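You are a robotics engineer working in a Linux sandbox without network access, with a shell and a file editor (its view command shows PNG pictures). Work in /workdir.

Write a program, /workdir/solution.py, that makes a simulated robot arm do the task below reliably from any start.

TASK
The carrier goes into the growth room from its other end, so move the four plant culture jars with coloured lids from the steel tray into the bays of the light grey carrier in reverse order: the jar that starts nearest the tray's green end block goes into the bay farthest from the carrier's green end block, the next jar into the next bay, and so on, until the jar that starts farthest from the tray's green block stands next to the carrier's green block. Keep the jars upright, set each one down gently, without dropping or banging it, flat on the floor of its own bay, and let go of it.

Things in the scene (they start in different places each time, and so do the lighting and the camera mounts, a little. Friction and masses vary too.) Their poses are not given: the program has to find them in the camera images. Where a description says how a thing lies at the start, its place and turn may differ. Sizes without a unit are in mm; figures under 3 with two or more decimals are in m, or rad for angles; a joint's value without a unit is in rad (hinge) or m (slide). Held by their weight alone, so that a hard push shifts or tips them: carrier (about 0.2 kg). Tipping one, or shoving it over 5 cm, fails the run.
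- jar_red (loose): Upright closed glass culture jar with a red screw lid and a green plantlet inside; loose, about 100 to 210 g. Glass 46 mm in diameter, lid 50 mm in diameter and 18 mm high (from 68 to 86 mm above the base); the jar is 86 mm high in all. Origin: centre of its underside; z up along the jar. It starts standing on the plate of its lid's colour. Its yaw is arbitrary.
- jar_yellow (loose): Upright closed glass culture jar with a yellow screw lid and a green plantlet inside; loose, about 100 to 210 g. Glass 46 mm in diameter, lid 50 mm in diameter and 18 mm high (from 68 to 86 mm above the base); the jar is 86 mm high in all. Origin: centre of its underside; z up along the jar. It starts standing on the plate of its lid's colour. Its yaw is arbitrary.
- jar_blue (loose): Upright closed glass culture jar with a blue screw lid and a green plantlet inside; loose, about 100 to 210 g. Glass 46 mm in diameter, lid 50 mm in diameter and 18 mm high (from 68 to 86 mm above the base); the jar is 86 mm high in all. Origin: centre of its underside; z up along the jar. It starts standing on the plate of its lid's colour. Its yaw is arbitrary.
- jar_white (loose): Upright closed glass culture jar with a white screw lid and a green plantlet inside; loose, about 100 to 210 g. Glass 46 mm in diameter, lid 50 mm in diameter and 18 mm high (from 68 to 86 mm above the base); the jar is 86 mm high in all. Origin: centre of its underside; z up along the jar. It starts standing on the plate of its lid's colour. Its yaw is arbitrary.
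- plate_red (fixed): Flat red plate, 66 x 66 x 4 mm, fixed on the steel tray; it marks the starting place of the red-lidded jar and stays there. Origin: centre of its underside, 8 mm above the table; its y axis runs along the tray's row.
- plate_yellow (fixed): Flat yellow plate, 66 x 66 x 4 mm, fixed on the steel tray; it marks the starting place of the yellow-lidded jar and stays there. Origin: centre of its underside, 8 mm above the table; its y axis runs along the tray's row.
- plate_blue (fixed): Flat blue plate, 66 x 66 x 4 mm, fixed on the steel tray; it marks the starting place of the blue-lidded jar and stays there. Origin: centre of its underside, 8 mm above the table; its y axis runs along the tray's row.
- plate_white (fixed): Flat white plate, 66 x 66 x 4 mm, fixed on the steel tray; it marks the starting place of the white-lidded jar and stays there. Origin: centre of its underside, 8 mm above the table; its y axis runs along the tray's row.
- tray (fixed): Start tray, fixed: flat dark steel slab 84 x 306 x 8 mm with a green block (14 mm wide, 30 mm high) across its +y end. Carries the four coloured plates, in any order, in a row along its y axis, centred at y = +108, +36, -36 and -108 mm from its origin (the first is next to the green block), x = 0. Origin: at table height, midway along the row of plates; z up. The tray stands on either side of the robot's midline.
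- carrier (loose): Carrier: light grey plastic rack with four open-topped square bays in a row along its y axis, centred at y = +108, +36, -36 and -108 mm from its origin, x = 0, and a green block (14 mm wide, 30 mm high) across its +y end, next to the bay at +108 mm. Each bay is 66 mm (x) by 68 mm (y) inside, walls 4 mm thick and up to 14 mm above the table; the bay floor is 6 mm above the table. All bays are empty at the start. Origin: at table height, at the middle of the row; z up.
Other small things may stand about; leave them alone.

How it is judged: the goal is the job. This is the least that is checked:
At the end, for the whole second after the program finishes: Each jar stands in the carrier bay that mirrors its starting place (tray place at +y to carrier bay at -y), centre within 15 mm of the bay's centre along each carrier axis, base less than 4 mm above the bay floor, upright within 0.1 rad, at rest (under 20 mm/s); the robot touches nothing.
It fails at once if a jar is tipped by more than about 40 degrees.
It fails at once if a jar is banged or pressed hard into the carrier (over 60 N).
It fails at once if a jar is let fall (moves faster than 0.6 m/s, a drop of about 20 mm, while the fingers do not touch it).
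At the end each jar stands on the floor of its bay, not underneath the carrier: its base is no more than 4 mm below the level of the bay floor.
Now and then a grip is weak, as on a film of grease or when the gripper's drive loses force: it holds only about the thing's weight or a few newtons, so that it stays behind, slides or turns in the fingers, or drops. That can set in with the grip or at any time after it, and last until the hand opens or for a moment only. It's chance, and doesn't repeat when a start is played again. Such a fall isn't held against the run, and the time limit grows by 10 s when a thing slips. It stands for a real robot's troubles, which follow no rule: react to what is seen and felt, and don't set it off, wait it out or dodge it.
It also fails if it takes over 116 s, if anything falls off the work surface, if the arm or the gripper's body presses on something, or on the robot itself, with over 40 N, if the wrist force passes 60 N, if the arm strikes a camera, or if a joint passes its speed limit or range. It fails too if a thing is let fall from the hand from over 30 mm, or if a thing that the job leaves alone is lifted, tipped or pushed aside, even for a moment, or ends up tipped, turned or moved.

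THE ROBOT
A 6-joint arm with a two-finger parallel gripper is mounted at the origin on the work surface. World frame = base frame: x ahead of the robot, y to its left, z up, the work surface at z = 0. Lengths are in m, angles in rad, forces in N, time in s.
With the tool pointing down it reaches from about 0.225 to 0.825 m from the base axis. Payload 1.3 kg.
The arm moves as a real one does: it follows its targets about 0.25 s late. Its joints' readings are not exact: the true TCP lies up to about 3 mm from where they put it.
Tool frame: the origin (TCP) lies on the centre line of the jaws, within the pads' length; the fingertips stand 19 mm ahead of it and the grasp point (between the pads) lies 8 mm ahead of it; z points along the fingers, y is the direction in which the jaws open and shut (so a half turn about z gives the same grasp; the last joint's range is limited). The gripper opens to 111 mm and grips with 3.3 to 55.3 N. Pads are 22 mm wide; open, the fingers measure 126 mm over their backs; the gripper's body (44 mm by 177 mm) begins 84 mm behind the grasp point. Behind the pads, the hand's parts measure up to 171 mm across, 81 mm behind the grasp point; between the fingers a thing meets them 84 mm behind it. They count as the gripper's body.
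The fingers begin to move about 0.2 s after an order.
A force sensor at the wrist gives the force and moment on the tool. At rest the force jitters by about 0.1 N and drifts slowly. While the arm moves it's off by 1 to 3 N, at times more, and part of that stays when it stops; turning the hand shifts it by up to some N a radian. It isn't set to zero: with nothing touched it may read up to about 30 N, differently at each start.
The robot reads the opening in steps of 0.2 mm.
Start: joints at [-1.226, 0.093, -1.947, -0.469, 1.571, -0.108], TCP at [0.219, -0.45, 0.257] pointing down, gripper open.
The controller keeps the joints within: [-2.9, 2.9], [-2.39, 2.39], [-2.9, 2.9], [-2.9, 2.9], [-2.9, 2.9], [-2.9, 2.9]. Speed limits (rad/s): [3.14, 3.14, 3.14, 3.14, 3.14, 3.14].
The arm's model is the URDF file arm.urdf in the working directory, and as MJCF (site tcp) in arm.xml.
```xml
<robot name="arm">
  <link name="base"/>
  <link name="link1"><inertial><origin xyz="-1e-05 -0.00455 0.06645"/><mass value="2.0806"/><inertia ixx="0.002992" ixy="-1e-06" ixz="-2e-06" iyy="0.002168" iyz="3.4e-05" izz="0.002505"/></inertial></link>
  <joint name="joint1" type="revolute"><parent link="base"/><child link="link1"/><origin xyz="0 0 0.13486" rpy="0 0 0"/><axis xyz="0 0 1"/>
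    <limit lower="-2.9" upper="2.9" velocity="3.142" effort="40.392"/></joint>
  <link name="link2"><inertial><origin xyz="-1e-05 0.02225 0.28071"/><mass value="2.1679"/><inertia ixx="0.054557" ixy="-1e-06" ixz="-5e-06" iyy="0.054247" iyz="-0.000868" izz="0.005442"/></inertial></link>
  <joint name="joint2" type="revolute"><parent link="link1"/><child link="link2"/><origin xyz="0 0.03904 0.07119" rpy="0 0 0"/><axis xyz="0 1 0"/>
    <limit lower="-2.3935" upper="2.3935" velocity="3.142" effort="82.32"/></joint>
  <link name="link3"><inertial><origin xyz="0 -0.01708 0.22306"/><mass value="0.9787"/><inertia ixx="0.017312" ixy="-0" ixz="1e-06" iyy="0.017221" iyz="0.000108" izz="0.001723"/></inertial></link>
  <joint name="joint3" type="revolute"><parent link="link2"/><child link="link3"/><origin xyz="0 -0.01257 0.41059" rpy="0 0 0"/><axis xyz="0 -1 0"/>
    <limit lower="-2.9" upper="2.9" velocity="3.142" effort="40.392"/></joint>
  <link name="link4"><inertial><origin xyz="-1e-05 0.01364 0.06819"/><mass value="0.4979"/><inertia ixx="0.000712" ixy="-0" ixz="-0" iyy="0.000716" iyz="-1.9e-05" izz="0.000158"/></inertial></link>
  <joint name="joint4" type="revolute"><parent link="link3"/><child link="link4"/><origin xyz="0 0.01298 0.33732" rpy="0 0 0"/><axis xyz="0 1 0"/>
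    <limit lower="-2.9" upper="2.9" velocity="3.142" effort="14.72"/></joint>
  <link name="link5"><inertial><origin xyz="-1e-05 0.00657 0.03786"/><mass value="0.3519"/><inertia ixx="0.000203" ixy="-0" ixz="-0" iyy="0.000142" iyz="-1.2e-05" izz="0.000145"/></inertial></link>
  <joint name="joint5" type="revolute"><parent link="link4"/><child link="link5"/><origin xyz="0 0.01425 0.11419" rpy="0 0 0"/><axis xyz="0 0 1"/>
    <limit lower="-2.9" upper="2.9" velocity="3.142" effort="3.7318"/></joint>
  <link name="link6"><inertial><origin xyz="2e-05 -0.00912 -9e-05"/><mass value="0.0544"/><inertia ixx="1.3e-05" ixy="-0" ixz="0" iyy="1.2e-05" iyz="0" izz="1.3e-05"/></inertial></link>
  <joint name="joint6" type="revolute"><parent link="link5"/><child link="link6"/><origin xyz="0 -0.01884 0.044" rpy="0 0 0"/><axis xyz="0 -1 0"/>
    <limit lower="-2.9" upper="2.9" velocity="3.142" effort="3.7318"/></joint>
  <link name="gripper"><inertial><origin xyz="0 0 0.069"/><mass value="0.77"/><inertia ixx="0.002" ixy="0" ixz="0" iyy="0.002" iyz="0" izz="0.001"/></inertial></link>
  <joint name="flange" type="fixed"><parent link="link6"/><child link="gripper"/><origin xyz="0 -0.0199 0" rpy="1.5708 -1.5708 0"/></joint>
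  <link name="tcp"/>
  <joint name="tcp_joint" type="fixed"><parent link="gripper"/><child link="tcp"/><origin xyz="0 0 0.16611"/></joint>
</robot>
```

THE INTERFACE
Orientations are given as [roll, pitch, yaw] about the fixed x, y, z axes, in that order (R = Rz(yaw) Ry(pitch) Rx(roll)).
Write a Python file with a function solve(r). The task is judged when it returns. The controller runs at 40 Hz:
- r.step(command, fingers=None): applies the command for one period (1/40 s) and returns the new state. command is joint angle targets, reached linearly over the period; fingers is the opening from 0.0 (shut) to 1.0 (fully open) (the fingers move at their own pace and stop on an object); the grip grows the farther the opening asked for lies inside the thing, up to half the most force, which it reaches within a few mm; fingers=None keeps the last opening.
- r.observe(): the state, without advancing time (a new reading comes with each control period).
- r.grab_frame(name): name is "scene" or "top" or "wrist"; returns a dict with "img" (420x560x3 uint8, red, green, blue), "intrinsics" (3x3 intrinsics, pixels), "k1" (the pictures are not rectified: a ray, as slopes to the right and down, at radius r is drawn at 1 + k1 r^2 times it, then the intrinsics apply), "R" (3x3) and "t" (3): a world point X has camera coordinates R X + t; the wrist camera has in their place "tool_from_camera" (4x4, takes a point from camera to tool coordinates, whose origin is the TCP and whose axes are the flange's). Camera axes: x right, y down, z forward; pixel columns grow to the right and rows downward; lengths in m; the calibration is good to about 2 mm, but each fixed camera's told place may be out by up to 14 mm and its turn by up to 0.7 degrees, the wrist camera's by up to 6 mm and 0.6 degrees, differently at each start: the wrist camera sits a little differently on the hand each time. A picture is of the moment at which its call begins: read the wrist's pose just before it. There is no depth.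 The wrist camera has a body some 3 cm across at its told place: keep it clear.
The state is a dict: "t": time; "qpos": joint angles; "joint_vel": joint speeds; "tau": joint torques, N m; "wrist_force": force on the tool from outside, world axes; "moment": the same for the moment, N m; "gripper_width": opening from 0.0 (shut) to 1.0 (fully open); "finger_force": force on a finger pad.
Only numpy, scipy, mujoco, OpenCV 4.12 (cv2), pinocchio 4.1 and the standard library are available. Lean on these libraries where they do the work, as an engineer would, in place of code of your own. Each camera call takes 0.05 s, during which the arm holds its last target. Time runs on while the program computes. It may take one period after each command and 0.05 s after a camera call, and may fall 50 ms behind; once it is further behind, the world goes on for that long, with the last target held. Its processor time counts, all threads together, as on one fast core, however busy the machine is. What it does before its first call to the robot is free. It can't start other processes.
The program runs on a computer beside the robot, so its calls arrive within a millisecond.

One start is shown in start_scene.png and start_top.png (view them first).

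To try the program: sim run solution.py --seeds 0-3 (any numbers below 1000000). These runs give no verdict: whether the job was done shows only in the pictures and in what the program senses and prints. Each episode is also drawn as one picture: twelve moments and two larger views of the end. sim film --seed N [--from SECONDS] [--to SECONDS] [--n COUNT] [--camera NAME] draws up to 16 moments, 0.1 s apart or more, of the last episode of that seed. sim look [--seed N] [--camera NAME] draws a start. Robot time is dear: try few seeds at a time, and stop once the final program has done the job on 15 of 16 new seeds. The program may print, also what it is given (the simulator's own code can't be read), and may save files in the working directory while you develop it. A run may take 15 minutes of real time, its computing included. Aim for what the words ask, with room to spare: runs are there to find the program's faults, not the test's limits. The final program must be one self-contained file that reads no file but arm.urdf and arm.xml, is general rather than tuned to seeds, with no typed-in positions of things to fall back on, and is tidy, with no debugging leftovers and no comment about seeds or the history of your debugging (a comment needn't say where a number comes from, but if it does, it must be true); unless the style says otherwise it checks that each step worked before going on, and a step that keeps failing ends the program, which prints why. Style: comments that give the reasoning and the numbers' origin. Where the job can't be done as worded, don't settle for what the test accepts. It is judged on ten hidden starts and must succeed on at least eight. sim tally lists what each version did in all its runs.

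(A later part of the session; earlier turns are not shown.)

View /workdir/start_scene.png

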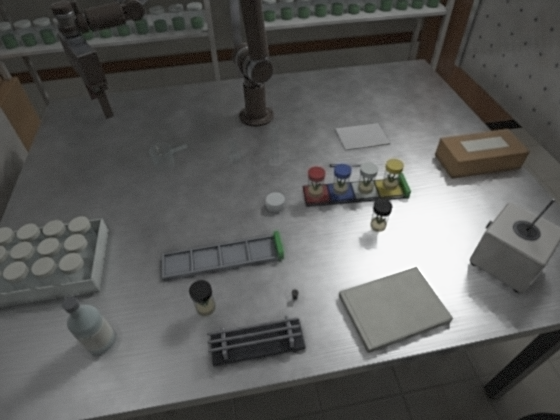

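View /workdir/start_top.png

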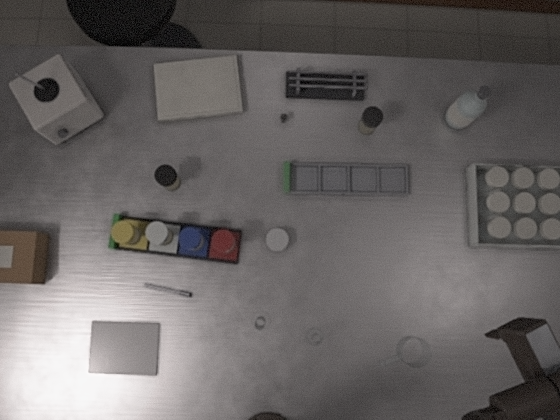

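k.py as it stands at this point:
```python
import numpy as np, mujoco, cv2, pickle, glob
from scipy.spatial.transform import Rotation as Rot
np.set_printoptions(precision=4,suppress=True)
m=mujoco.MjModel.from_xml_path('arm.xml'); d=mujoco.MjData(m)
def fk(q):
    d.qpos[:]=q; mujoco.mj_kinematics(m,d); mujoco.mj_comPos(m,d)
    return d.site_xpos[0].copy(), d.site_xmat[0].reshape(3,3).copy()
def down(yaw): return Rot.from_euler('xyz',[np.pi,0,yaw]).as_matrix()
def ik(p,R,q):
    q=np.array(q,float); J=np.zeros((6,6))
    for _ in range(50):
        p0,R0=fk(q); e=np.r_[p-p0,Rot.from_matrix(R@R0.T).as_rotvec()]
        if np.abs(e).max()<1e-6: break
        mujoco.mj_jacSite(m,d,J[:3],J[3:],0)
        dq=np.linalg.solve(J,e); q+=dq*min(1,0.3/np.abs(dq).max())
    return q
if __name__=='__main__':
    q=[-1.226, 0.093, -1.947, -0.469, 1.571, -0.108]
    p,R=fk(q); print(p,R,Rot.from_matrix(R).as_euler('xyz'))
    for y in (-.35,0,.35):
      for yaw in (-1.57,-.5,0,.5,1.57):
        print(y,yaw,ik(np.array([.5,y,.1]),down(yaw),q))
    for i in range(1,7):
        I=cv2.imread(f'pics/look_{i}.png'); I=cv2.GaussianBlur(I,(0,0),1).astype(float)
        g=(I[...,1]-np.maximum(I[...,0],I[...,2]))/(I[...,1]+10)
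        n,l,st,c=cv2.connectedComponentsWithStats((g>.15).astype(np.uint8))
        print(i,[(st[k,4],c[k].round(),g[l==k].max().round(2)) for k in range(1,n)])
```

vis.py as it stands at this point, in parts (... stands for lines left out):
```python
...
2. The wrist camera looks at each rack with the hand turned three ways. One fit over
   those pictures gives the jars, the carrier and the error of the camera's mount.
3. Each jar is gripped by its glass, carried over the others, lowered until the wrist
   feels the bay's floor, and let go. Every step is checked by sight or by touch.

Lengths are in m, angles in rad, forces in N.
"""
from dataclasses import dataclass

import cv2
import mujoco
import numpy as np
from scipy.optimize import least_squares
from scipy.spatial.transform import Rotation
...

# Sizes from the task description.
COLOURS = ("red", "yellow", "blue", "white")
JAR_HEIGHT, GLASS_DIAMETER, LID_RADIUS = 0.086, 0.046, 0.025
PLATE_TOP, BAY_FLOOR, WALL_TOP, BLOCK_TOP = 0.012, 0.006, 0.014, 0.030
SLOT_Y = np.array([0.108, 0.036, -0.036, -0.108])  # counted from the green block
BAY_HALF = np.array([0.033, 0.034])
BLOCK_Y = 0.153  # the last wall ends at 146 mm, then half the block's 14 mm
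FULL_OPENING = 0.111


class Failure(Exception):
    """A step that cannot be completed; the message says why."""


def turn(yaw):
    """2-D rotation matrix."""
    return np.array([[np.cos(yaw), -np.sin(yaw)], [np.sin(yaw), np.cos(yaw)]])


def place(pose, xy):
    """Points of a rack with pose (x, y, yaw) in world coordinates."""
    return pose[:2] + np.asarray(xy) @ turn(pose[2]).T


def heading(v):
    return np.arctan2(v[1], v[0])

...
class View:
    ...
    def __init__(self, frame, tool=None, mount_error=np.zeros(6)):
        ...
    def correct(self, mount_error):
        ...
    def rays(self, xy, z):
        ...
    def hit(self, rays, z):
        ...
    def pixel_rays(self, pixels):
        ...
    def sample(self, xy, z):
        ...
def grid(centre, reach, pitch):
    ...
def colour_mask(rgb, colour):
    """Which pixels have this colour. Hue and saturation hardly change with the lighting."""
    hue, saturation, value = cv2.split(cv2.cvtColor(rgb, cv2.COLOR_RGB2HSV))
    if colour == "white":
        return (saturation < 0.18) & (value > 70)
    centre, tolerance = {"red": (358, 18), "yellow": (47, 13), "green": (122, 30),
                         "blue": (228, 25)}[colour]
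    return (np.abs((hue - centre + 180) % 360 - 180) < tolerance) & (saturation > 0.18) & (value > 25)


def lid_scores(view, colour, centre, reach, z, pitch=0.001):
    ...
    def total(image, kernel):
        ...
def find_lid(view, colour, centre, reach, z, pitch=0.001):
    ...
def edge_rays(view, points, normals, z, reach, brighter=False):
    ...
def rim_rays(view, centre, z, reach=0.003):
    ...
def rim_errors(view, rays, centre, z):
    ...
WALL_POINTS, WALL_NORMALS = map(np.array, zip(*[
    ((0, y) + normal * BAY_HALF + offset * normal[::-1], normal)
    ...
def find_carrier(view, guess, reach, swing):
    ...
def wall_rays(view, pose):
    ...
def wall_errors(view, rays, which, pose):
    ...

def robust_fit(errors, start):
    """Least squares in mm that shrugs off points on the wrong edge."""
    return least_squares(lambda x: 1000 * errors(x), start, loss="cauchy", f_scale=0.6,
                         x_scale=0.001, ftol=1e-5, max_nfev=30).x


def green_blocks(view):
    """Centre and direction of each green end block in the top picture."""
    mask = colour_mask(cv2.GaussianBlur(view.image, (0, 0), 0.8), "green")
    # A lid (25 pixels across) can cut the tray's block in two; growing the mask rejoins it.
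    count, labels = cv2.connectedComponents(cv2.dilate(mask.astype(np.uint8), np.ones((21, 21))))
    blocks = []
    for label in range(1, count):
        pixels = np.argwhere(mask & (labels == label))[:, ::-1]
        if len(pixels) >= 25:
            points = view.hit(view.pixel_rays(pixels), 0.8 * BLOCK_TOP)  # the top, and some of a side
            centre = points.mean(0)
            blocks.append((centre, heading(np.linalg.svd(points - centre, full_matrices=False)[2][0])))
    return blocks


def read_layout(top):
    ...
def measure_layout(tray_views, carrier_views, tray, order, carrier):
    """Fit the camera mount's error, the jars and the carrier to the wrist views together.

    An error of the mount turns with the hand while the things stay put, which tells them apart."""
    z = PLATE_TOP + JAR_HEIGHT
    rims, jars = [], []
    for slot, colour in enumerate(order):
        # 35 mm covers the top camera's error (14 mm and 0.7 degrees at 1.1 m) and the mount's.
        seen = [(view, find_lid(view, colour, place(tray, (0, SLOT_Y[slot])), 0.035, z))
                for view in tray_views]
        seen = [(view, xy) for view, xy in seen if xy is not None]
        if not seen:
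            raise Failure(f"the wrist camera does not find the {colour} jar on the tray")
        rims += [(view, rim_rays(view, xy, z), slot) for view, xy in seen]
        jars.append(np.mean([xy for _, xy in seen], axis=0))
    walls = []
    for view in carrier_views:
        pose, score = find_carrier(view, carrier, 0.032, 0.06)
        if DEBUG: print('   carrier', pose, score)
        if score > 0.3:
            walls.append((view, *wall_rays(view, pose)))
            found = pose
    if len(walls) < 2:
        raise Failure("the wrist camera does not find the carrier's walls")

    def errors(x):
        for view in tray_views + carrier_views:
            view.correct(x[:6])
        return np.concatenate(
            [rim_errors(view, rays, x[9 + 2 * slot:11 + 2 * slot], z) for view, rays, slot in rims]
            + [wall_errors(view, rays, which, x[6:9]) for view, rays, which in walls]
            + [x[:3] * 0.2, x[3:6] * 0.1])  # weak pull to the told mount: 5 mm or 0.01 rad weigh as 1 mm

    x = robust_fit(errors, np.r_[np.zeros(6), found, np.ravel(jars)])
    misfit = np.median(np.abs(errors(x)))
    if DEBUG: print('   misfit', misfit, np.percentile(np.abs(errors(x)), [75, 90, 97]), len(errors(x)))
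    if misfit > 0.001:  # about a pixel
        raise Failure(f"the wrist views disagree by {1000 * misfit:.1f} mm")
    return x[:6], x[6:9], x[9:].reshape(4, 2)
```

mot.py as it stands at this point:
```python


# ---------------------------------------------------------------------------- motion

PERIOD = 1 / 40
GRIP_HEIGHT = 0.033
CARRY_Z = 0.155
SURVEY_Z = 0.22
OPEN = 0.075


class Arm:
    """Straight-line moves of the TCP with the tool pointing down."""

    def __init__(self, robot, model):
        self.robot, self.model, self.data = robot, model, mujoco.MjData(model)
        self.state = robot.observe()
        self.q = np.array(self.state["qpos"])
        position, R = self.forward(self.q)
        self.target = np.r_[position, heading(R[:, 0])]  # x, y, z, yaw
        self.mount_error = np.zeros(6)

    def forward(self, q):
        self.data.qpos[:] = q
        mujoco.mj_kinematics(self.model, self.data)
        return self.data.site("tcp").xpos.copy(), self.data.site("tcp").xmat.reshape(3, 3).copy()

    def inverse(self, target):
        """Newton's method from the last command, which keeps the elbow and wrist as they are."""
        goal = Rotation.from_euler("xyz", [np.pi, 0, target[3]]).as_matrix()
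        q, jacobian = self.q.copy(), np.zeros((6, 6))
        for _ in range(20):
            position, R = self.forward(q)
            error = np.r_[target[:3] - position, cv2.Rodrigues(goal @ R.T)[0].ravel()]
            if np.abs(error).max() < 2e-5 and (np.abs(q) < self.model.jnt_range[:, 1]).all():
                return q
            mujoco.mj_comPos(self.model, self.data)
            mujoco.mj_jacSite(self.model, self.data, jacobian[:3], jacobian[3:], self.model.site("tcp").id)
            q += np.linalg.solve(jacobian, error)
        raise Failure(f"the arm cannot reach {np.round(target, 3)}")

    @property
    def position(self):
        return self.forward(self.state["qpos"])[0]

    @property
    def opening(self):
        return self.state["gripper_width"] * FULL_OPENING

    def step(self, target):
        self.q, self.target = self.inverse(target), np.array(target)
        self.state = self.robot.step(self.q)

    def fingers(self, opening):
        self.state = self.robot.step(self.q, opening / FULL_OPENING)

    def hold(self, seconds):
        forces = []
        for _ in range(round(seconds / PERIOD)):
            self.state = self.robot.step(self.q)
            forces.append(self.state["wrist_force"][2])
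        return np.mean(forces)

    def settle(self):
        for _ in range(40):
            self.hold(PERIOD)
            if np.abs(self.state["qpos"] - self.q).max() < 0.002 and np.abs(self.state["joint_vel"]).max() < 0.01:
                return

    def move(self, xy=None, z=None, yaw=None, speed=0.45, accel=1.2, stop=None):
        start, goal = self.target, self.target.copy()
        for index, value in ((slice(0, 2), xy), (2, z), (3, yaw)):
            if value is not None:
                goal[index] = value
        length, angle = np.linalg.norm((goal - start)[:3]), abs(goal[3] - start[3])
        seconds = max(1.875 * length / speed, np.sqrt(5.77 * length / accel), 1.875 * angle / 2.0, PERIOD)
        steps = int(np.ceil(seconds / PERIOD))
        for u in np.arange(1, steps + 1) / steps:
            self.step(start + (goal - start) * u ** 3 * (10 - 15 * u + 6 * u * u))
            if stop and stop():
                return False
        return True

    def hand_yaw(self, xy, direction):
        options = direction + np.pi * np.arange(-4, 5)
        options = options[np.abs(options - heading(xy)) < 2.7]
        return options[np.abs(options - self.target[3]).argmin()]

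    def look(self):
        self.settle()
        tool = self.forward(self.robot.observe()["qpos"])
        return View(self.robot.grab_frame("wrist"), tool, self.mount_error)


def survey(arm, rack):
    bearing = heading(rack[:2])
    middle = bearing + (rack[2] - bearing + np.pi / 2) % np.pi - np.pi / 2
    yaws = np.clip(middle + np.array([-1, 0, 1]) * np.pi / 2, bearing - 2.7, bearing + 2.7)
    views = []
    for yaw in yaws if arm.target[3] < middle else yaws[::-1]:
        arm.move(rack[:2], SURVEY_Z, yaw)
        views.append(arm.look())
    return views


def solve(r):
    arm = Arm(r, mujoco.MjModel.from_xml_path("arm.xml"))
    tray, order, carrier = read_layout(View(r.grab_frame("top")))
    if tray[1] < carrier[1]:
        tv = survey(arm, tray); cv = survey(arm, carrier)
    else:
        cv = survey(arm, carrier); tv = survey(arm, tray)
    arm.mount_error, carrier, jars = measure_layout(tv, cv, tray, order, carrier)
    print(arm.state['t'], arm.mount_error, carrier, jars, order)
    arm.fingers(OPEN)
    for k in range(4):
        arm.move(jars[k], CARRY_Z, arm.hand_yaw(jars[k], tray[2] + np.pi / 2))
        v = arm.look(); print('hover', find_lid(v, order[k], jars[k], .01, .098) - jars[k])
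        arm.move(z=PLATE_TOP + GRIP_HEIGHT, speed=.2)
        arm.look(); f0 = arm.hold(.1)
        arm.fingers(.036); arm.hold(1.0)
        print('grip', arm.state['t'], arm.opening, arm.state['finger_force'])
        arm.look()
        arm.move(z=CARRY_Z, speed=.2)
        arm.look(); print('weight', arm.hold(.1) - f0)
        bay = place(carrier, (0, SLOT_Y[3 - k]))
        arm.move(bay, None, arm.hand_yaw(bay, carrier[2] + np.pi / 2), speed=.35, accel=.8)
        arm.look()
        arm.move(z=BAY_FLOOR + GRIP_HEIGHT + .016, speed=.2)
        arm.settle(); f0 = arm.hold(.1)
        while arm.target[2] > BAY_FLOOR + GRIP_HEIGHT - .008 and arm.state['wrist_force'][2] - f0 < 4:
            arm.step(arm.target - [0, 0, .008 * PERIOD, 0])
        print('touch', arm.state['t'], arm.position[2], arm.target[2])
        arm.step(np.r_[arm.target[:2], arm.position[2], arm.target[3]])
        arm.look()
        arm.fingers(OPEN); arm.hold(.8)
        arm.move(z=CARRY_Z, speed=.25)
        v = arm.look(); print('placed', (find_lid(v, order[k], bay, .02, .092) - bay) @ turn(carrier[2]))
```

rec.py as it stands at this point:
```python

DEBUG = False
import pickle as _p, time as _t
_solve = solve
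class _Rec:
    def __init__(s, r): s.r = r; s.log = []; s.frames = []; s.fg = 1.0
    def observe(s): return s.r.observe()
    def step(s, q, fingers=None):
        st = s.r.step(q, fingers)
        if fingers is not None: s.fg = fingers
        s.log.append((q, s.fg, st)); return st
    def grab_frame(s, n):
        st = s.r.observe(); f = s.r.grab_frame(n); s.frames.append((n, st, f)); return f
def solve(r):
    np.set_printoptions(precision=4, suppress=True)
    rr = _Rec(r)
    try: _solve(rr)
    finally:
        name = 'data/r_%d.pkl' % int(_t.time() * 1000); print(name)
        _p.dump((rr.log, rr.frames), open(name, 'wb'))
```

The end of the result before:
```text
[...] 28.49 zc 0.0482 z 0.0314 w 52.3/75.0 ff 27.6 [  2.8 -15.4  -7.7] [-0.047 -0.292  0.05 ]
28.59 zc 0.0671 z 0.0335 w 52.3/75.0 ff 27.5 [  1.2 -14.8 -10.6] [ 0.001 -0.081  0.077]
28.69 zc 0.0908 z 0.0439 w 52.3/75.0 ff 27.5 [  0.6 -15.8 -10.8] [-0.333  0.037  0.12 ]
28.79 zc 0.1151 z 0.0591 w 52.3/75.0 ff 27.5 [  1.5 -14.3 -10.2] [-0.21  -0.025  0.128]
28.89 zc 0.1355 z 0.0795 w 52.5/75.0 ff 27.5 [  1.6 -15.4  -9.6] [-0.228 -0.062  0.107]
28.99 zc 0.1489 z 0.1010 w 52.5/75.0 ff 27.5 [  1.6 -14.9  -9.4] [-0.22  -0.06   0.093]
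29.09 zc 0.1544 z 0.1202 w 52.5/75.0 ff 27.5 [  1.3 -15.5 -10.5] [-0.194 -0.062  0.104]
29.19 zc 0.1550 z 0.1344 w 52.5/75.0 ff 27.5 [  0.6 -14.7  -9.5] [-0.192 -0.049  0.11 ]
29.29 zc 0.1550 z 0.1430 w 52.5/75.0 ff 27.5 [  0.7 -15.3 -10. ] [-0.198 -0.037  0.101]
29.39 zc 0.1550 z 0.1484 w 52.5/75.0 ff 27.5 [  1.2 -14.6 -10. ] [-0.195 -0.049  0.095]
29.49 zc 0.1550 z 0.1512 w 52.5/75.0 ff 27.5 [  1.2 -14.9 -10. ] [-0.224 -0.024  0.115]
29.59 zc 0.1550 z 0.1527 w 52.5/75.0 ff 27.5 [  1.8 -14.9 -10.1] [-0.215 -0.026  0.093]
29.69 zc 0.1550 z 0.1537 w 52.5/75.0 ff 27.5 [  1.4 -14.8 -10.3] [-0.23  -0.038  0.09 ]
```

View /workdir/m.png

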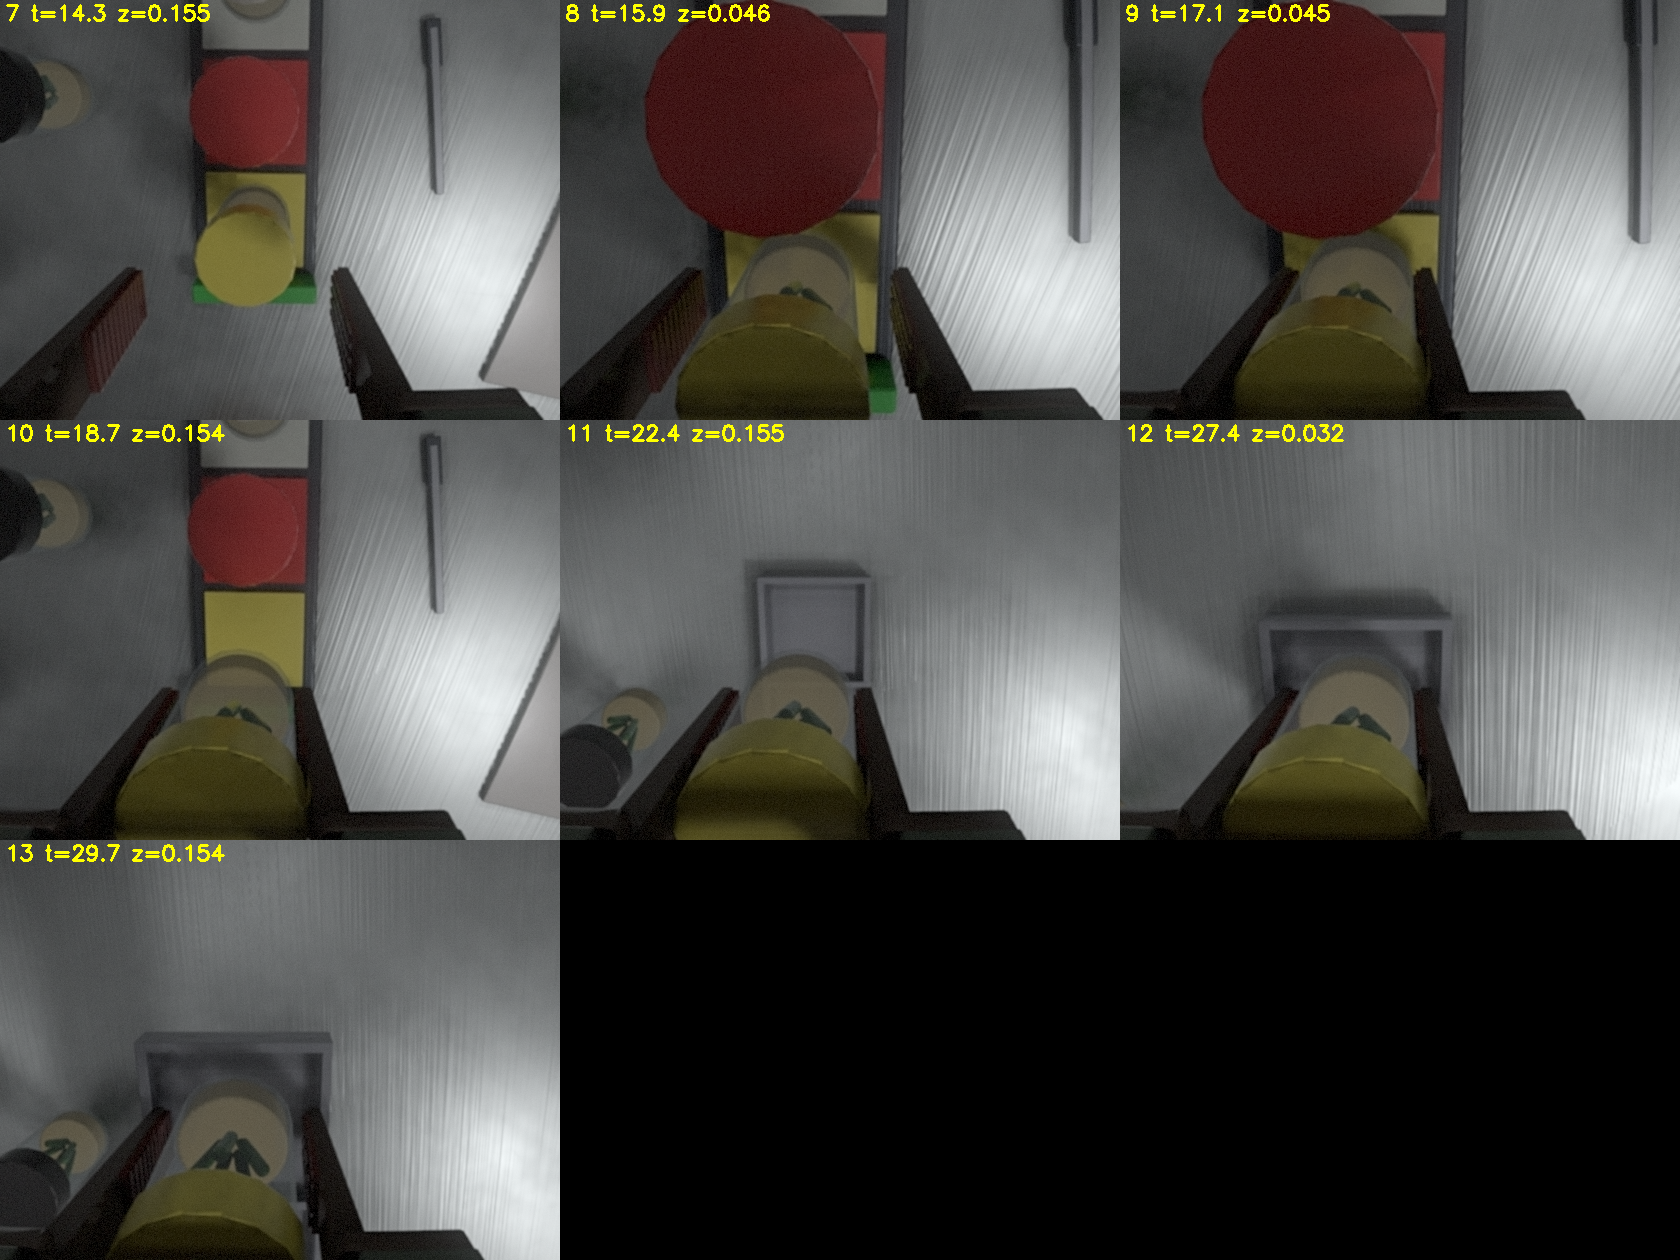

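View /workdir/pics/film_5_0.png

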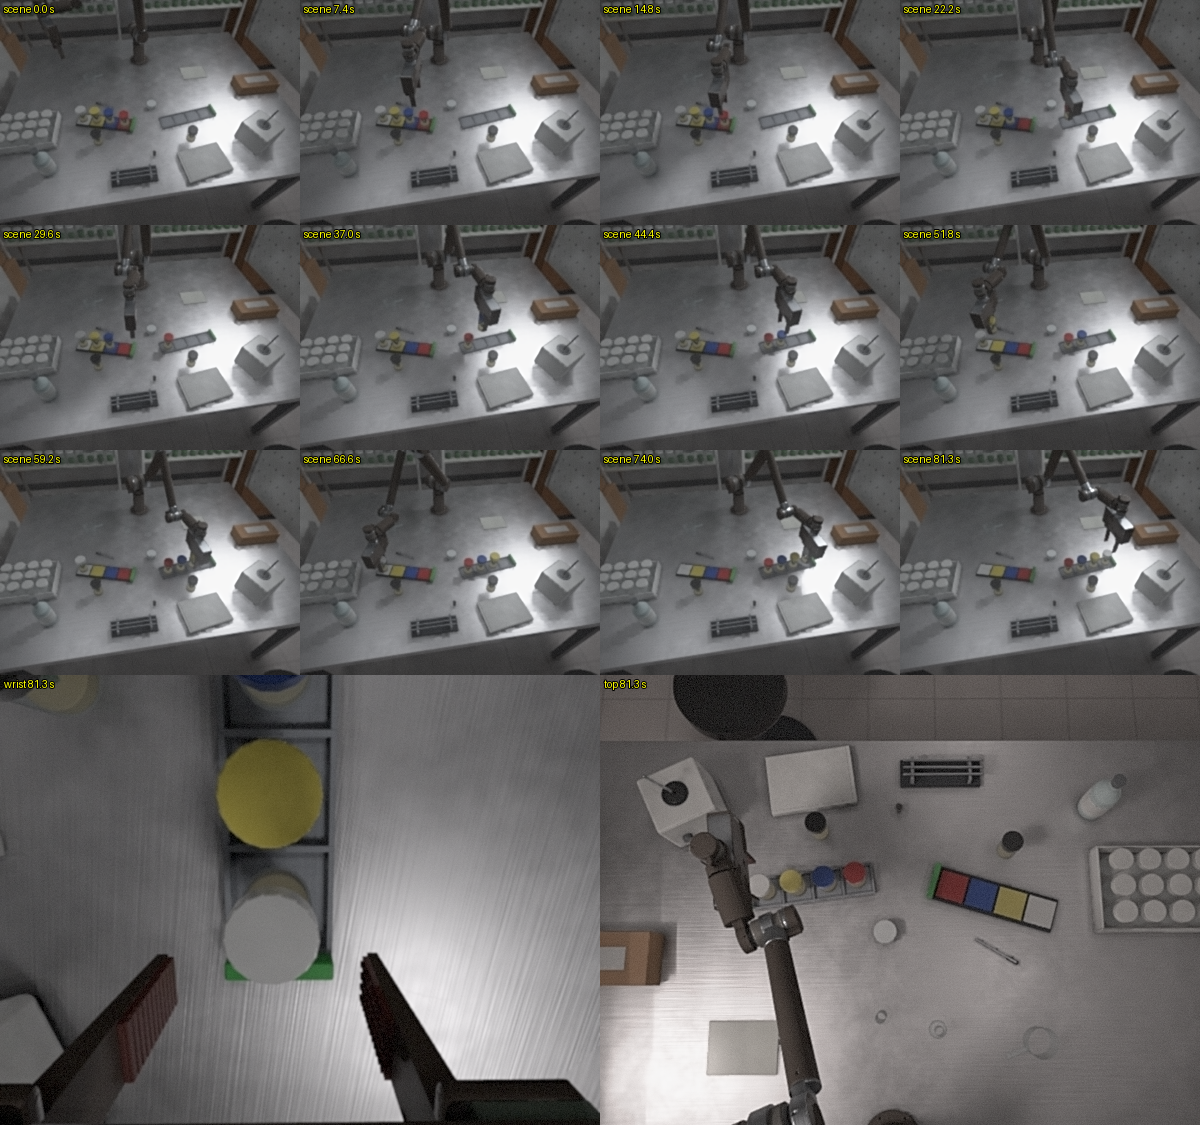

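```bash
cd /workdir; cat > t5.py <<'E'
import pickle,numpy as np,vis,glob
from vis import *
from k import fk
vis.DEBUG=False
log,fr=pickle.load(open('data/r_1799224326925.pkl','rb'))
for T in (25.3,41.3,58.45,76.65):
    L=[(fk(s['qpos'])[0][2],s['wrist_force'][2]) for q,fg,s in log if T-2.8<s['t']<T+.5]
    L=np.array(L[:len(L)//4*4]).reshape(-1,4,2).mean(1); print(' '.join('%.1f:%.1f'%(1000*z,f-L[2,1]) for z,f in L))
o=pickle.load(open(sorted(glob.glob('data/s_*'))[0],'rb'))
V=[View(f,fk(s['qpos']),np.array([-0.0013,-0.0005,0.0022,-0.0043,0.0051,0])) for s,f in o['w'][:6]]
def tri(a):
    for z in np.arange(.02,.125,.01): print('  ',round(z,3),np.ptp([V[i].hit(V[i].pixel_rays([p]),z)[0] for i,p in a],axis=0))
print('black'); tri([(0,(75,267)),(2,(461,151))])
print('pot'); tri([(3,(358,402)),(4,(527,87))])
E
python3 t5.py
```

```text
57.5:0.1 56.4:0.1 55.8:0.0 55.5:0.1 55.3:0.2 55.0:0.3 54.4:0.2 53.7:0.2 53.0:0.2 52.2:0.2 51.4:0.2 50.6:0.2 49.8:0.3 49.0:0.2 48.2:-0.0 47.4:-0.3 46.6:0.0 45.8:0.2 45.0:0.3 44.2:0.3 43.4:0.4 42.6:0.4 41.8:0.3 41.0:0.2 40.2:0.2 39.4:0.1 39.0:1.5 39.0:3.5 39.0:5.5 39.0:5.5 39.0:5.4 39.0:5.5
57.5:0.1 56.4:-0.2 55.8:0.0 55.5:0.0 55.3:0.1 55.0:0.1 54.4:-0.0 53.7:0.0 53.0:0.1 52.2:0.3 51.4:0.1 50.6:0.4 49.8:0.3 49.0:0.3 48.2:0.2 47.4:0.0 46.6:0.1 45.8:0.2 45.0:0.1 44.2:0.2 43.4:0.3 42.6:0.3 41.8:0.3 41.0:0.3 40.2:0.2 39.4:0.3 39.1:1.7 39.1:3.5 39.1:5.5 39.1:5.6 39.1:5.4 39.1:5.4
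57.9:0.0 56.6:0.0 56.0:0.0 55.6:0.1 55.3:0.1 55.0:-0.1 54.4:-0.3 53.7:0.0 53.0:0.1 52.2:0.2 51.4:0.4 50.6:0.3 49.8:0.4 49.0:0.4 48.2:0.2 47.4:0.2 46.6:0.4 45.8:0.1 45.0:0.3 44.2:0.1 43.4:0.1 42.6:0.3 41.8:0.0 41.0:0.1 40.2:0.3 39.4:0.3 39.1:1.7 39.1:3.8 39.1:5.5 39.1:5.5 39.1:5.5 39.1:5.4
57.5:-0.4 56.4:-0.2 55.8:0.0 55.5:-0.0 55.3:-0.2 54.9:-0.1 54.2:0.2 53.5:0.2 52.8:0.1 52.0:-0.1 51.2:-0.3 50.4:-0.3 49.6:-0.4 48.8:-0.3 48.0:-0.3 47.2:-0.2 46.4:-0.3 45.6:-0.1 44.8:-0.1 44.0:0.1 43.2:0.0 42.4:-0.0 41.6:0.0 40.8:-0.2 40.0:-0.1 39.3:0.1 39.0:1.2 39.0:3.2 39.0:5.2 39.0:5.1 39.0:4.9 39.0:5.0
black
   0.02 [0.0108 0.0287]
   0.03 [0.0089 0.0238]
   0.04 [0.007 0.019]
   0.05 [0.005  0.0142]
   0.06 [0.0031 0.0094]
   0.07 [0.0011 0.0046]
   0.08 [0.0008 0.0003]
   0.09 [0.0028 0.0051]
   0.1 [0.0047 0.0099]
   0.11 [0.0066 0.0147]
   0.12 [0.0086 0.0195]
pot
   0.02 [0.     0.0059]
   0.03 [0.0019 0.008 ]
   0.04 [0.0039 0.0102]
   0.05 [0.0059 0.0123]
   0.06 [0.0078 0.0144]
   0.07 [0.0098 0.0166]
   0.08 [0.0118 0.0187]
   0.09 [0.0137 0.0208]
   0.1 [0.0157 0.0229]
   0.11 [0.0177 0.0251]
   0.12 [0.0197 0.0272]
```

```bash
cd /workdir; python3 - <<'E'
s=open('vis.py').read()
def rep(a,b):
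    global s
    assert a in s,a
    s=s.replace(a,b)
rep("""        return (saturation < 0.18) & (value > 70)""","""        return (saturation < 0.18) & (value > 0.65 * np.median(value))  # not a black lid""")
rep("def green_blocks(view):",'''def triangulate_lid(views, colour, near, reach):
    """Position and height of a lid's top from views with the hand turned differently, or None.
    A jar that lies on its side shows no level circle and is not found."""
    z = BAY_FLOOR + JAR_HEIGHT  # within 6 mm of a jar on the table or on a plate
    seen = [(view, find_lid(view, colour, near, reach, z)) for view in views]
    seen = [(view, xy) for view, xy in seen if xy is not None]
    if len(seen) < 2:
        return None
    rims = [(view, rim_rays(view, xy, z)) for view, xy in seen]

    def errors(x):
        return np.concatenate([rim_errors(view, rays, x[:2], x[2]) for view, rays in rims])

    lid = robust_fit(errors, np.r_[np.mean([xy for _, xy in seen], axis=0), z])
    return lid if np.median(np.abs(errors(lid))) < 0.001 and abs(lid[2] - z) < 0.012 else None


def green_blocks(view):''')
rep("""BLOCK_Y = 0.153  # the last wall ends at 146 mm, then half the block's 14 mm
FULL_OPENING = 0.111
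""","""BLOCK_Y = 0.153  # the last wall ends at 146 mm, then half the block's 14 mm
FULL_OPENING, PERIOD = 0.111, 1 / 40

# TCP above a held jar's base. The pads reach from 19 mm below the TCP to about 29 mm above it
# (read from wrist pictures), so they hold the glass about its middle, 4 mm under the lid, and in
# a bay their tips stay 8 mm above the walls. The jar cannot swing, and the lid backs up the grip.
GRIP_HEIGHT = 0.035
TRAVEL_Z = PLATE_TOP + JAR_HEIGHT + 0.022 + GRIP_HEIGHT  # a held jar clears the other lids by 22 mm
SURVEY_Z = 0.22  # from here a whole rack fits in the wrist picture
OPEN = 0.070  # 10 mm beside the lid on either side, and still clear of the things round the racks
SHUT = GLASS_DIAMETER - 0.010  # far enough inside the glass for the full grip
LID_DROP = 0.070  # how far a jar slides before its lid leaves the pads: 4 + 18 + 48 mm
IN_BAY = 0.007  # the glass then stands at least 3 mm clear of the bay's walls
TRIES = 3
""")
rep('''the message says why."""
''','''the message says why."""


class Mishap(Exception):
    """A step went wrong in a way that another try may mend."""
''')
open('vis.py','w').write(s)
E
cat > mot.py <<'E'


# ---------------------------------------------------------------------------- the arm

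class Arm:
    """Straight-line moves of the TCP with the tool pointing down, the fingers and the senses."""

    def __init__(self, robot, model):
        self.robot, self.model, self.data = robot, model, mujoco.MjData(model)
        self.state = robot.observe()
        self.q = np.array(self.state["qpos"])
        position, R = self.forward(self.q)
        self.target = np.r_[position, heading(R[:, 0])]  # the last order: x, y, z, yaw
        self.mount_error = np.zeros(6)
        self.forces = deque([self.state["wrist_force"][2]], maxlen=4)

    def forward(self, q):
        self.data.qpos[:] = q
        mujoco.mj_kinematics(self.model, self.data)
        tcp = self.data.site("tcp")
        return tcp.xpos.copy(), tcp.xmat.reshape(3, 3).copy()

    def inverse(self, target):
        """Newton's method from the last order, which keeps the elbow and wrist as they are."""
        goal = Rotation.from_euler("xyz", [np.pi, 0, target[3]]).as_matrix()
        q, jacobian = self.q.copy(), np.zeros((6, 6))
        for _ in range(20):
            position, R = self.forward(q)
            error = np.r_[target[:3] - position, cv2.Rodrigues(goal @ R.T)[0].ravel()]
            if np.abs(error).max() < 2e-5 and (np.abs(q) < self.model.jnt_range[:, 1]).all():
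                return q
            mujoco.mj_comPos(self.model, self.data)
            mujoco.mj_jacSite(self.model, self.data, jacobian[:3], jacobian[3:], self.model.site("tcp").id)
            q += np.linalg.solve(jacobian, error)
        raise Failure(f"the arm cannot reach {np.round(target, 3)}")

    @property
    def position(self):
        return self.forward(self.state["qpos"])[0]

    @property
    def opening(self):
        return self.state["gripper_width"] * FULL_OPENING

    @property
    def force(self):
        """Upward force on the tool over the last 0.1 s. It has no zero: use only its changes."""
        return np.mean(self.forces)

    def step(self, target=None, opening=None):
        if target is not None:
            self.q, self.target = self.inverse(target), np.array(target)
        self.state = self.robot.step(self.q, None if opening is None else opening / FULL_OPENING)
        self.forces.append(self.state["wrist_force"][2])

    def wait(self, seconds, until=lambda: False):
        """Hold still; say whether the condition came true in time."""
        for _ in range(round(seconds / PERIOD)):
            self.step()
            if until():
                return True
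        return False

    def settle(self):
        """Let the arm catch up with its orders, to about a millimetre."""
        self.wait(1.0, lambda: np.abs(self.state["qpos"] - self.q).max() < 0.002
                  and np.abs(self.state["joint_vel"]).max() < 0.01)

    def move(self, xy=None, z=None, yaw=None, speed=0.5, accel=1.2, stop=lambda: False):
        """Minimum-jerk move; say whether it ran to its end without stop() coming true."""
        start, goal = self.target, self.target.copy()
        for index, value in ((slice(0, 2), xy), (2, z), (3, yaw)):
            if value is not None:
                goal[index] = value
        length, angle = np.linalg.norm((goal - start)[:3]), abs(goal[3] - start[3])
        # The profile peaks at 1.875 L/T and 5.77 L/T^2; 2 rad/s is two thirds of the joints' limit.
        seconds = max(1.875 * length / speed, np.sqrt(5.77 * length / accel), 1.875 * angle / 2.0, PERIOD)
        steps = int(np.ceil(seconds / PERIOD))
        for u in np.arange(1, steps + 1) / steps:
            self.step(start + (goal - start) * u ** 3 * (10 - 15 * u + 6 * u * u))
            if stop():
                return False
        return True

    def descend(self, z):
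        """Go down through what should be free space; back off if anything is met.
        6 N is twice the usual error of the force while the arm moves."""
        height, free = self.target[2], self.force
        if self.move(z=z, speed=0.18, stop=lambda: self.force - free > 6):
            self.settle()
            if self.force - free < 6:
                return True
        self.step(np.r_[self.target[:2], self.position[2], self.target[3]])
        self.move(z=height, speed=0.2)
        return False

    def hand_yaw(self, xy, direction):
        """Of the yaws a half turn apart that give the same grasp, the nearest in joint 6's range.
        That joint stands at the bearing minus the yaw, less up to 0.2 rad for the arm's offsets."""
        options = direction + np.pi * np.arange(-4, 5)
        options = options[np.abs(options - heading(xy)) < 2.65]
        return options[np.abs(options - self.target[3]).argmin()]

    def look(self):
        self.settle()
        tool = self.forward(self.robot.observe()["qpos"])
        return View(self.robot.grab_frame("wrist"), tool, self.mount_error)

    def survey(self, pose):
        """Three pictures from above a place, with the hand a quarter turn apart."""
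        bearing = heading(pose[:2])
        middle = bearing + (pose[2] - bearing + np.pi / 2) % np.pi - np.pi / 2
        yaws = np.clip(middle + np.array([-1, 0, 1]) * np.pi / 2, bearing - 2.65, bearing + 2.65)
        views = []
        for yaw in yaws if self.target[3] < middle else yaws[::-1]:
            self.move(pose[:2], SURVEY_Z, yaw)
            views.append(self.look())
        return views


# ---------------------------------------------------------------------------- the job

@dataclass
class Jar:
    colour: str
    bay: int  # where it belongs, counted from the carrier's green block
    xy: np.ndarray  # where it stands, or was last held
    base: float  # the height of what it stands on


class Job:
    def __init__(self, arm):
        """Find everything. The rack nearer the hand is visited first."""
        self.arm = arm
        self.tray, order, carrier = read_layout(View(arm.robot.grab_frame("top")))
        racks = {"tray": self.tray, "carrier": carrier}
        visits = sorted(racks, key=lambda name: np.linalg.norm(racks[name][:2] - arm.target[:2]))
        views = {name: arm.survey(racks[name]) for name in visits}
        arm.mount_error, self.carrier, places = measure_layout(
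            views["tray"], views["carrier"], self.tray, order, carrier)
        self.jars = [Jar(colour, 3 - slot, places[slot], PLATE_TOP) for slot, colour in enumerate(order)]
        print("on the tray, from its green block:", ", ".join(order))

    def bay(self, jar):
        return place(self.carrier, (0, SLOT_Y[jar.bay]))

    def offset(self, jar):
        """From the middle of the jar's bay to the jar, along the carrier's axes."""
        return (jar.xy - self.bay(jar)) @ turn(self.carrier[2])

    def is_home(self, jar):
        return np.abs(self.offset(jar)).max() < IN_BAY

    def hold(self):
        """What the pads touch. The glass is 46 mm across and the lid 50 mm, so the opening
        tells when a jar has slid down to its lid or out of the hand."""
        if self.arm.opening < GLASS_DIAMETER - 0.004:
            return None
        return "glass" if self.arm.opening < GLASS_DIAMETER + 0.002 else "lid"

    def grasp_direction(self, jar):
        """Hand yaw that keeps the fingers farthest from the other jars and the green blocks.
        For a jar in a row, the jaws then open across the row."""
        others = [other.xy for other in self.jars if other is not jar]
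        others += [place(rack, (0, BLOCK_Y)) for rack in (self.tray, self.carrier)]
        rack = min(self.tray, self.carrier, key=lambda pose: np.linalg.norm(pose[:2] - jar.xy))

        def room(yaw):
            fingers = place(np.r_[jar.xy, yaw], [(0, OPEN / 2), (0, -OPEN / 2)])
            # 50 mm clears a lid and a finger with 10 mm to spare; more earns nothing.
            return min(np.linalg.norm(fingers[:, None] - others, axis=-1).min(), 0.05)

        return max(rack[2] + np.pi / 2 + np.pi / 8 * np.array([0, 1, -1, 2, -2, 3, -3, 4]), key=room)

    def pick(self, jar):
        arm = self.arm
        arm.step(opening=OPEN)
        arm.move(jar.xy, TRAVEL_Z, arm.hand_yaw(jar.xy, self.grasp_direction(jar)))
        seen = find_lid(arm.look(), jar.colour, jar.xy, 0.015, jar.base + JAR_HEIGHT)
        # One picture is good to about 2 mm, worse than the survey, so it serves only as a check.
        if seen is None or np.linalg.norm(seen - jar.xy) > 0.005:
            raise Mishap("is not where it was")
        if not arm.descend(jar.base + GRIP_HEIGHT):
            raise Mishap("cannot be reached: the hand met something")
        arm.step(opening=SHUT)
        arm.wait(1.0, lambda: arm.state["finger_force"] > 20)  # the full grip reads 27 N
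        if self.hold() != "glass":
            width = arm.opening
            self.release()
            raise Mishap(f"was not gripped by its glass: the fingers stopped at {1000 * width:.0f} mm")

    def carry(self, jar):
        """Take the jar to above its bay; return by how much it may hang lower than it was gripped.
        The moves are gentle, so that they add little to the load on the grip."""
        arm, bay = self.arm, self.bay(jar)
        yaw = arm.hand_yaw(bay, self.carrier[2] + np.pi / 2)
        for grip, sag in (("glass", 0.0), ("lid", LID_DROP)):
            def changed():
                return self.hold() != grip

            # A jar that has slid down to its lid is first raised, to clear the others again.
            if (arm.move(z=TRAVEL_Z + sag, speed=0.2, accel=0.8, stop=changed)
                    and arm.move(bay, None, yaw, speed=0.4, accel=0.8, stop=changed)):
                arm.settle()
                if not changed():
                    return sag
            jar.xy = arm.position[:2]
            arm.wait(0.5)  # until the arm has stopped and the fingers have followed the jar
            print(f"{jar.colour} jar slid in the fingers")
        self.release()
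        raise Mishap("slipped out of the fingers")

    def set_down(self, jar, sag):
        """Lower the jar until the wrist feels the floor, and let go."""
        arm, floor = self.arm, BAY_FLOOR + GRIP_HEIGHT
        jar.xy = self.bay(jar)
        # Creeping starts above a wall's top (8 mm), even for a jar that has sunk onto its lid (4 mm).
        if not arm.descend(floor + sag + 0.014):
            return False
        if self.hold() == "lid" and not sag:
            sag = LID_DROP
        free = arm.force
        # Under a weak grip the force never builds up: the pads just slide down the glass. So the
        # creep also ends 3 mm past the floor, while the fingertips are still above the walls.
        # At 10 mm/s, the arm's lag adds some 2 N to the 2.5 N at which it is stopped.
        for lowest in (floor - 0.003, floor - 0.005):
            while arm.target[2] > lowest and arm.force - free < 2.5:
                arm.step(arm.target - [0, 0, 0.010 * PERIOD, 0])
            arm.wait(0.4)
            if arm.force - free > 0.6:  # the lightest jar weighs 1 N; the reading wanders by 0.4 N
                break
        height = arm.position[2] - floor
        if DEBUG: print('   touch', round(arm.state['t'],1), round(1000*height,1), round(arm.force-free,1), round(arm.opening,4), round(arm.state['finger_force'],1))
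        if not sag and self.hold() == "glass" and height > 0.007:
            arm.move(z=TRAVEL_Z, speed=0.2)
            return False
        self.release()
        return True

    def release(self):
        """Open the hand, make sure that it is open, and rise."""
        arm = self.arm
        for _ in range(TRIES):
            arm.step(opening=OPEN)
            if arm.wait(1.0, lambda: arm.opening > OPEN - 0.002):
                arm.move(z=max(TRAVEL_Z, arm.target[2]), speed=0.3)
                return
            # Fingers jammed against a bay's walls would lift the carrier: slacken, rise a little.
            arm.step(opening=GLASS_DIAMETER + 0.003)
            arm.wait(0.4)
            arm.move(z=arm.target[2] + 0.003)
        raise Failure("the fingers do not open")

    def find_again(self, jar):
        """After a mishap: look for the jar round where it last was."""
        arm = self.arm
        lid = triangulate_lid(arm.survey(np.r_[jar.xy, self.carrier[2]]), jar.colour, jar.xy, 0.13)
        if lid is None:
            raise Failure(f"the {jar.colour} jar is not standing upright near where it was lost")
        jar.xy, jar.base = lid[:2], max(lid[2] - JAR_HEIGHT, 0.0)

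    def view_carrier(self):
        """Measure the carrier anew, as it is loose and may have been nudged; return the picture."""
        arm = self.arm
        arm.move(self.carrier[:2], max(SURVEY_Z, arm.target[2]), arm.hand_yaw(self.carrier[:2], self.carrier[2]))
        view = arm.look()
        pose, score = find_carrier(view, self.carrier, 0.03, 0.12)
        if DEBUG: print('   carrier', score, pose - self.carrier)
        if score < 0.25:
            raise Failure("the carrier is no longer where it was")
        rays, which = wall_rays(view, pose)
        self.carrier = robust_fit(lambda x: wall_errors(view, rays, which, x), pose)
        return view

    def transfer(self, jar):
        """One try at moving a jar from where it stands into its bay."""
        self.pick(jar)
        for _ in range(TRIES):
            if self.set_down(jar, self.carry(jar)):
                break
            print(f"{jar.colour} jar met something above its bay's floor")
            self.view_carrier()
        else:
            raise Failure(f"the {jar.colour} jar does not go down into its bay")
        seen = find_lid(self.arm.look(), jar.colour, jar.xy, 0.02, BAY_FLOOR + JAR_HEIGHT)
        if seen is not None:
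            jar.xy, jar.base = seen, BAY_FLOOR
        if seen is None or not self.is_home(jar):
            raise Mishap("is not seen in the middle of its bay")

    def deliver(self, jar):
        for _ in range(TRIES):
            try:
                self.transfer(jar)
                return
            except Mishap as mishap:
                print(f"{jar.colour} jar {mishap}")
                self.find_again(jar)
                if self.is_home(jar):
                    return
        raise Failure(f"the {jar.colour} jar is not in its bay after {TRIES} tries")

    def run(self):
        """Deliver the jars, then check them all against the carrier in one picture."""
        pending = self.jars
        for _ in range(TRIES):
            for jar in pending:
                self.deliver(jar)
            view = self.view_carrier()
            for jar in self.jars:
                seen = find_lid(view, jar.colour, jar.xy, 0.02, BAY_FLOOR + JAR_HEIGHT)
                if seen is None:
                    self.find_again(jar)
                else:
                    jar.xy = seen
            pending = [jar for jar in self.jars if not self.is_home(jar)]
            if not pending:
                for jar in self.jars:
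                    print(f"{jar.colour} jar stands in bay {jar.bay + 1} from the green block, "
                          f"{1000 * np.linalg.norm(self.offset(jar)):.1f} mm off its middle")
                return
        raise Failure("the jars do not stay in their bays")


def solve(r):
    model = mujoco.MjModel.from_xml_path("arm.xml")
    try:
        Job(Arm(r, model)).run()
    except Failure as failure:
        print("stopped:", failure)
E
sed -i 's/^from dataclasses import dataclass/from collections import deque\nfrom dataclasses import dataclass/' vis.py
sed -i "s/if DEBUG: print('   lid'.*/if DEBUG and score[best] < .6 and pitch < .002: print('   lid', colour, round(float(score[best]), 2))/; /DEBUG: print('   trays/d; /DEBUG: print('   carriers/d; s/if DEBUG: print('   carrier', pose, score)/if DEBUG and score < .8: print('   carrier', pose, score)/" vis.py
sed -i 's/DEBUG = False/DEBUG = True/' rec.py
cat vis.py mot.py rec.py > dev.py; sim run dev.py --seeds 1-4
```

```text
seed 1: ran (67.23 s, 0.38 s of it while the program computed)
  peaks (forces smoothed over 0.04 s; joint_speed as a share of its limit): {'wrist_N': 7.6, 'joint_speed': 0.67}
  printed:
       lid blue 0.36
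       misfit 0.0002961584762858835 [0.0005 0.0009 0.0029] 673
    on the tray, from its green block: yellow, red, white, blue
       touch 23.9 0.2 8.1 0.0455 26.6
       touch 37.5 0.2 8.1 0.0455 26.8
       touch 50.1 0.2 9.1 0.0455 26.7
       touch 62.0 0.2 9.4 0.0455 26.5
       carrier 0.62947184 [0.0001 0.001  0.    ]
    yellow jar stands in bay 4 from the green block, 1.0 mm off its middle
    red jar stands in bay 3 from the green block, 2.4 mm off its middle
    white jar stands in bay 2 from the green block, 1.6 mm off its middle
    blue jar stands in bay 1 from the green block, 2.5 mm off its middle
    data/r_1799224555574.pkl
seed 2: ran (68.09 s, 0.34 s of it while the program computed)
  peaks (forces smoothed over 0.04 s; joint_speed as a share of its limit): {'wrist_N': 8.09, 'joint_speed': 0.66}
  printed:
       lid blue 0.59
       lid yellow 0.59
       misfit 0.0003117473160449014 [0.0006 0.0009 0.0022] 680
    on the tray, from its green block: blue, red, white, yellow
       touch 23.0 0.0 9.2 0.0455 27.0
       touch 35.3 -0.4 7.2 0.0455 27.6
       touch 48.5 0.2 8.4 0.0455 26.6
       touch 62.8 0.3 7.9 0.0455 26.7
       carrier 0.6672744 [0. 0. 0.]
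    blue jar stands in bay 4 from the green block, 2.6 mm off its middle
    red jar stands in bay 3 from the green block, 3.9 mm off its middle
    white jar stands in bay 2 from the green block, 2.3 mm off its middle
    yellow jar stands in bay 1 from the green block, 2.6 mm off its middle
    data/r_1799224556894.pkl
seed 3: ran (68.85 s, 0.33 s of it while the program computed)
  peaks (forces smoothed over 0.04 s; joint_speed as a share of its limit): {'wrist_N': 9.1, 'joint_speed': 0.68}
  printed:
       lid red 0.4
       misfit 0.0002608488593509213 [0.0005 0.0009 0.0036] 684
    on the tray, from its green block: red, white, yellow, blue
       touch 24.2 0.1 9.1 0.0455 27.2
       touch 38.4 -0.1 9.0 0.0455 27.6
       touch 51.4 0.1 9.6 0.0455 26.5
       touch 63.5 0.2 10.4 0.0455 26.6
       carrier 0.6484476 [0.0012 0.0008 0.    ]
    red jar stands in bay 4 from the green block, 1.4 mm off its middle
    white jar stands in bay 3 from the green block, 3.2 mm off its middle
    yellow jar stands in bay 2 from the green block, 3.0 mm off its middle
    blue jar stands in bay 1 from the green block, 2.5 mm off its middle
    data/r_1799224557299.pkl
seed 4: ran (69.8 s, 0.3 s of it while the program computed)
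  peaks (forces smoothed over 0.04 s; joint_speed as a share of its limit): {'wrist_N': 8.58, 'joint_speed': 0.66}
  printed:
       lid blue 0.59
       lid red 0.52
       misfit 0.00028085311258250686 [0.0006 0.0011 0.0027] 673
    on the tray, from its green block: white, blue, yellow, red
       touch 23.4 0.1 10.0 0.0455 26.7
       touch 36.1 0.0 9.1 0.0455 26.8
       touch 49.8 -2.2 2.2 0.0457 7.3
       touch 64.5 -1.8 3.0 0.0455 22.0
       carrier 0.6926951 [-0.0012 -0.0008  0.    ]
    white jar stands in bay 4 from the green block, 1.8 mm off its middle
    blue jar stands in bay 3 from the green block, 2.6 mm off its middle
    yellow jar stands in bay 2 from the green block, 1.8 mm off its middle
    red jar stands in bay 1 from the green block, 1.8 mm off its middle
    data/r_1799224558380.pkl
seed 1 drawn, picture: /workdir/pics/film_9_1.png
seed 2 drawn, picture: /workdir/pics/film_9_2.png
seed 3 drawn, picture: /workdir/pics/film_9_3.png
seed 4 drawn, picture: /workdir/pics/film_9_4.png
4 run
```

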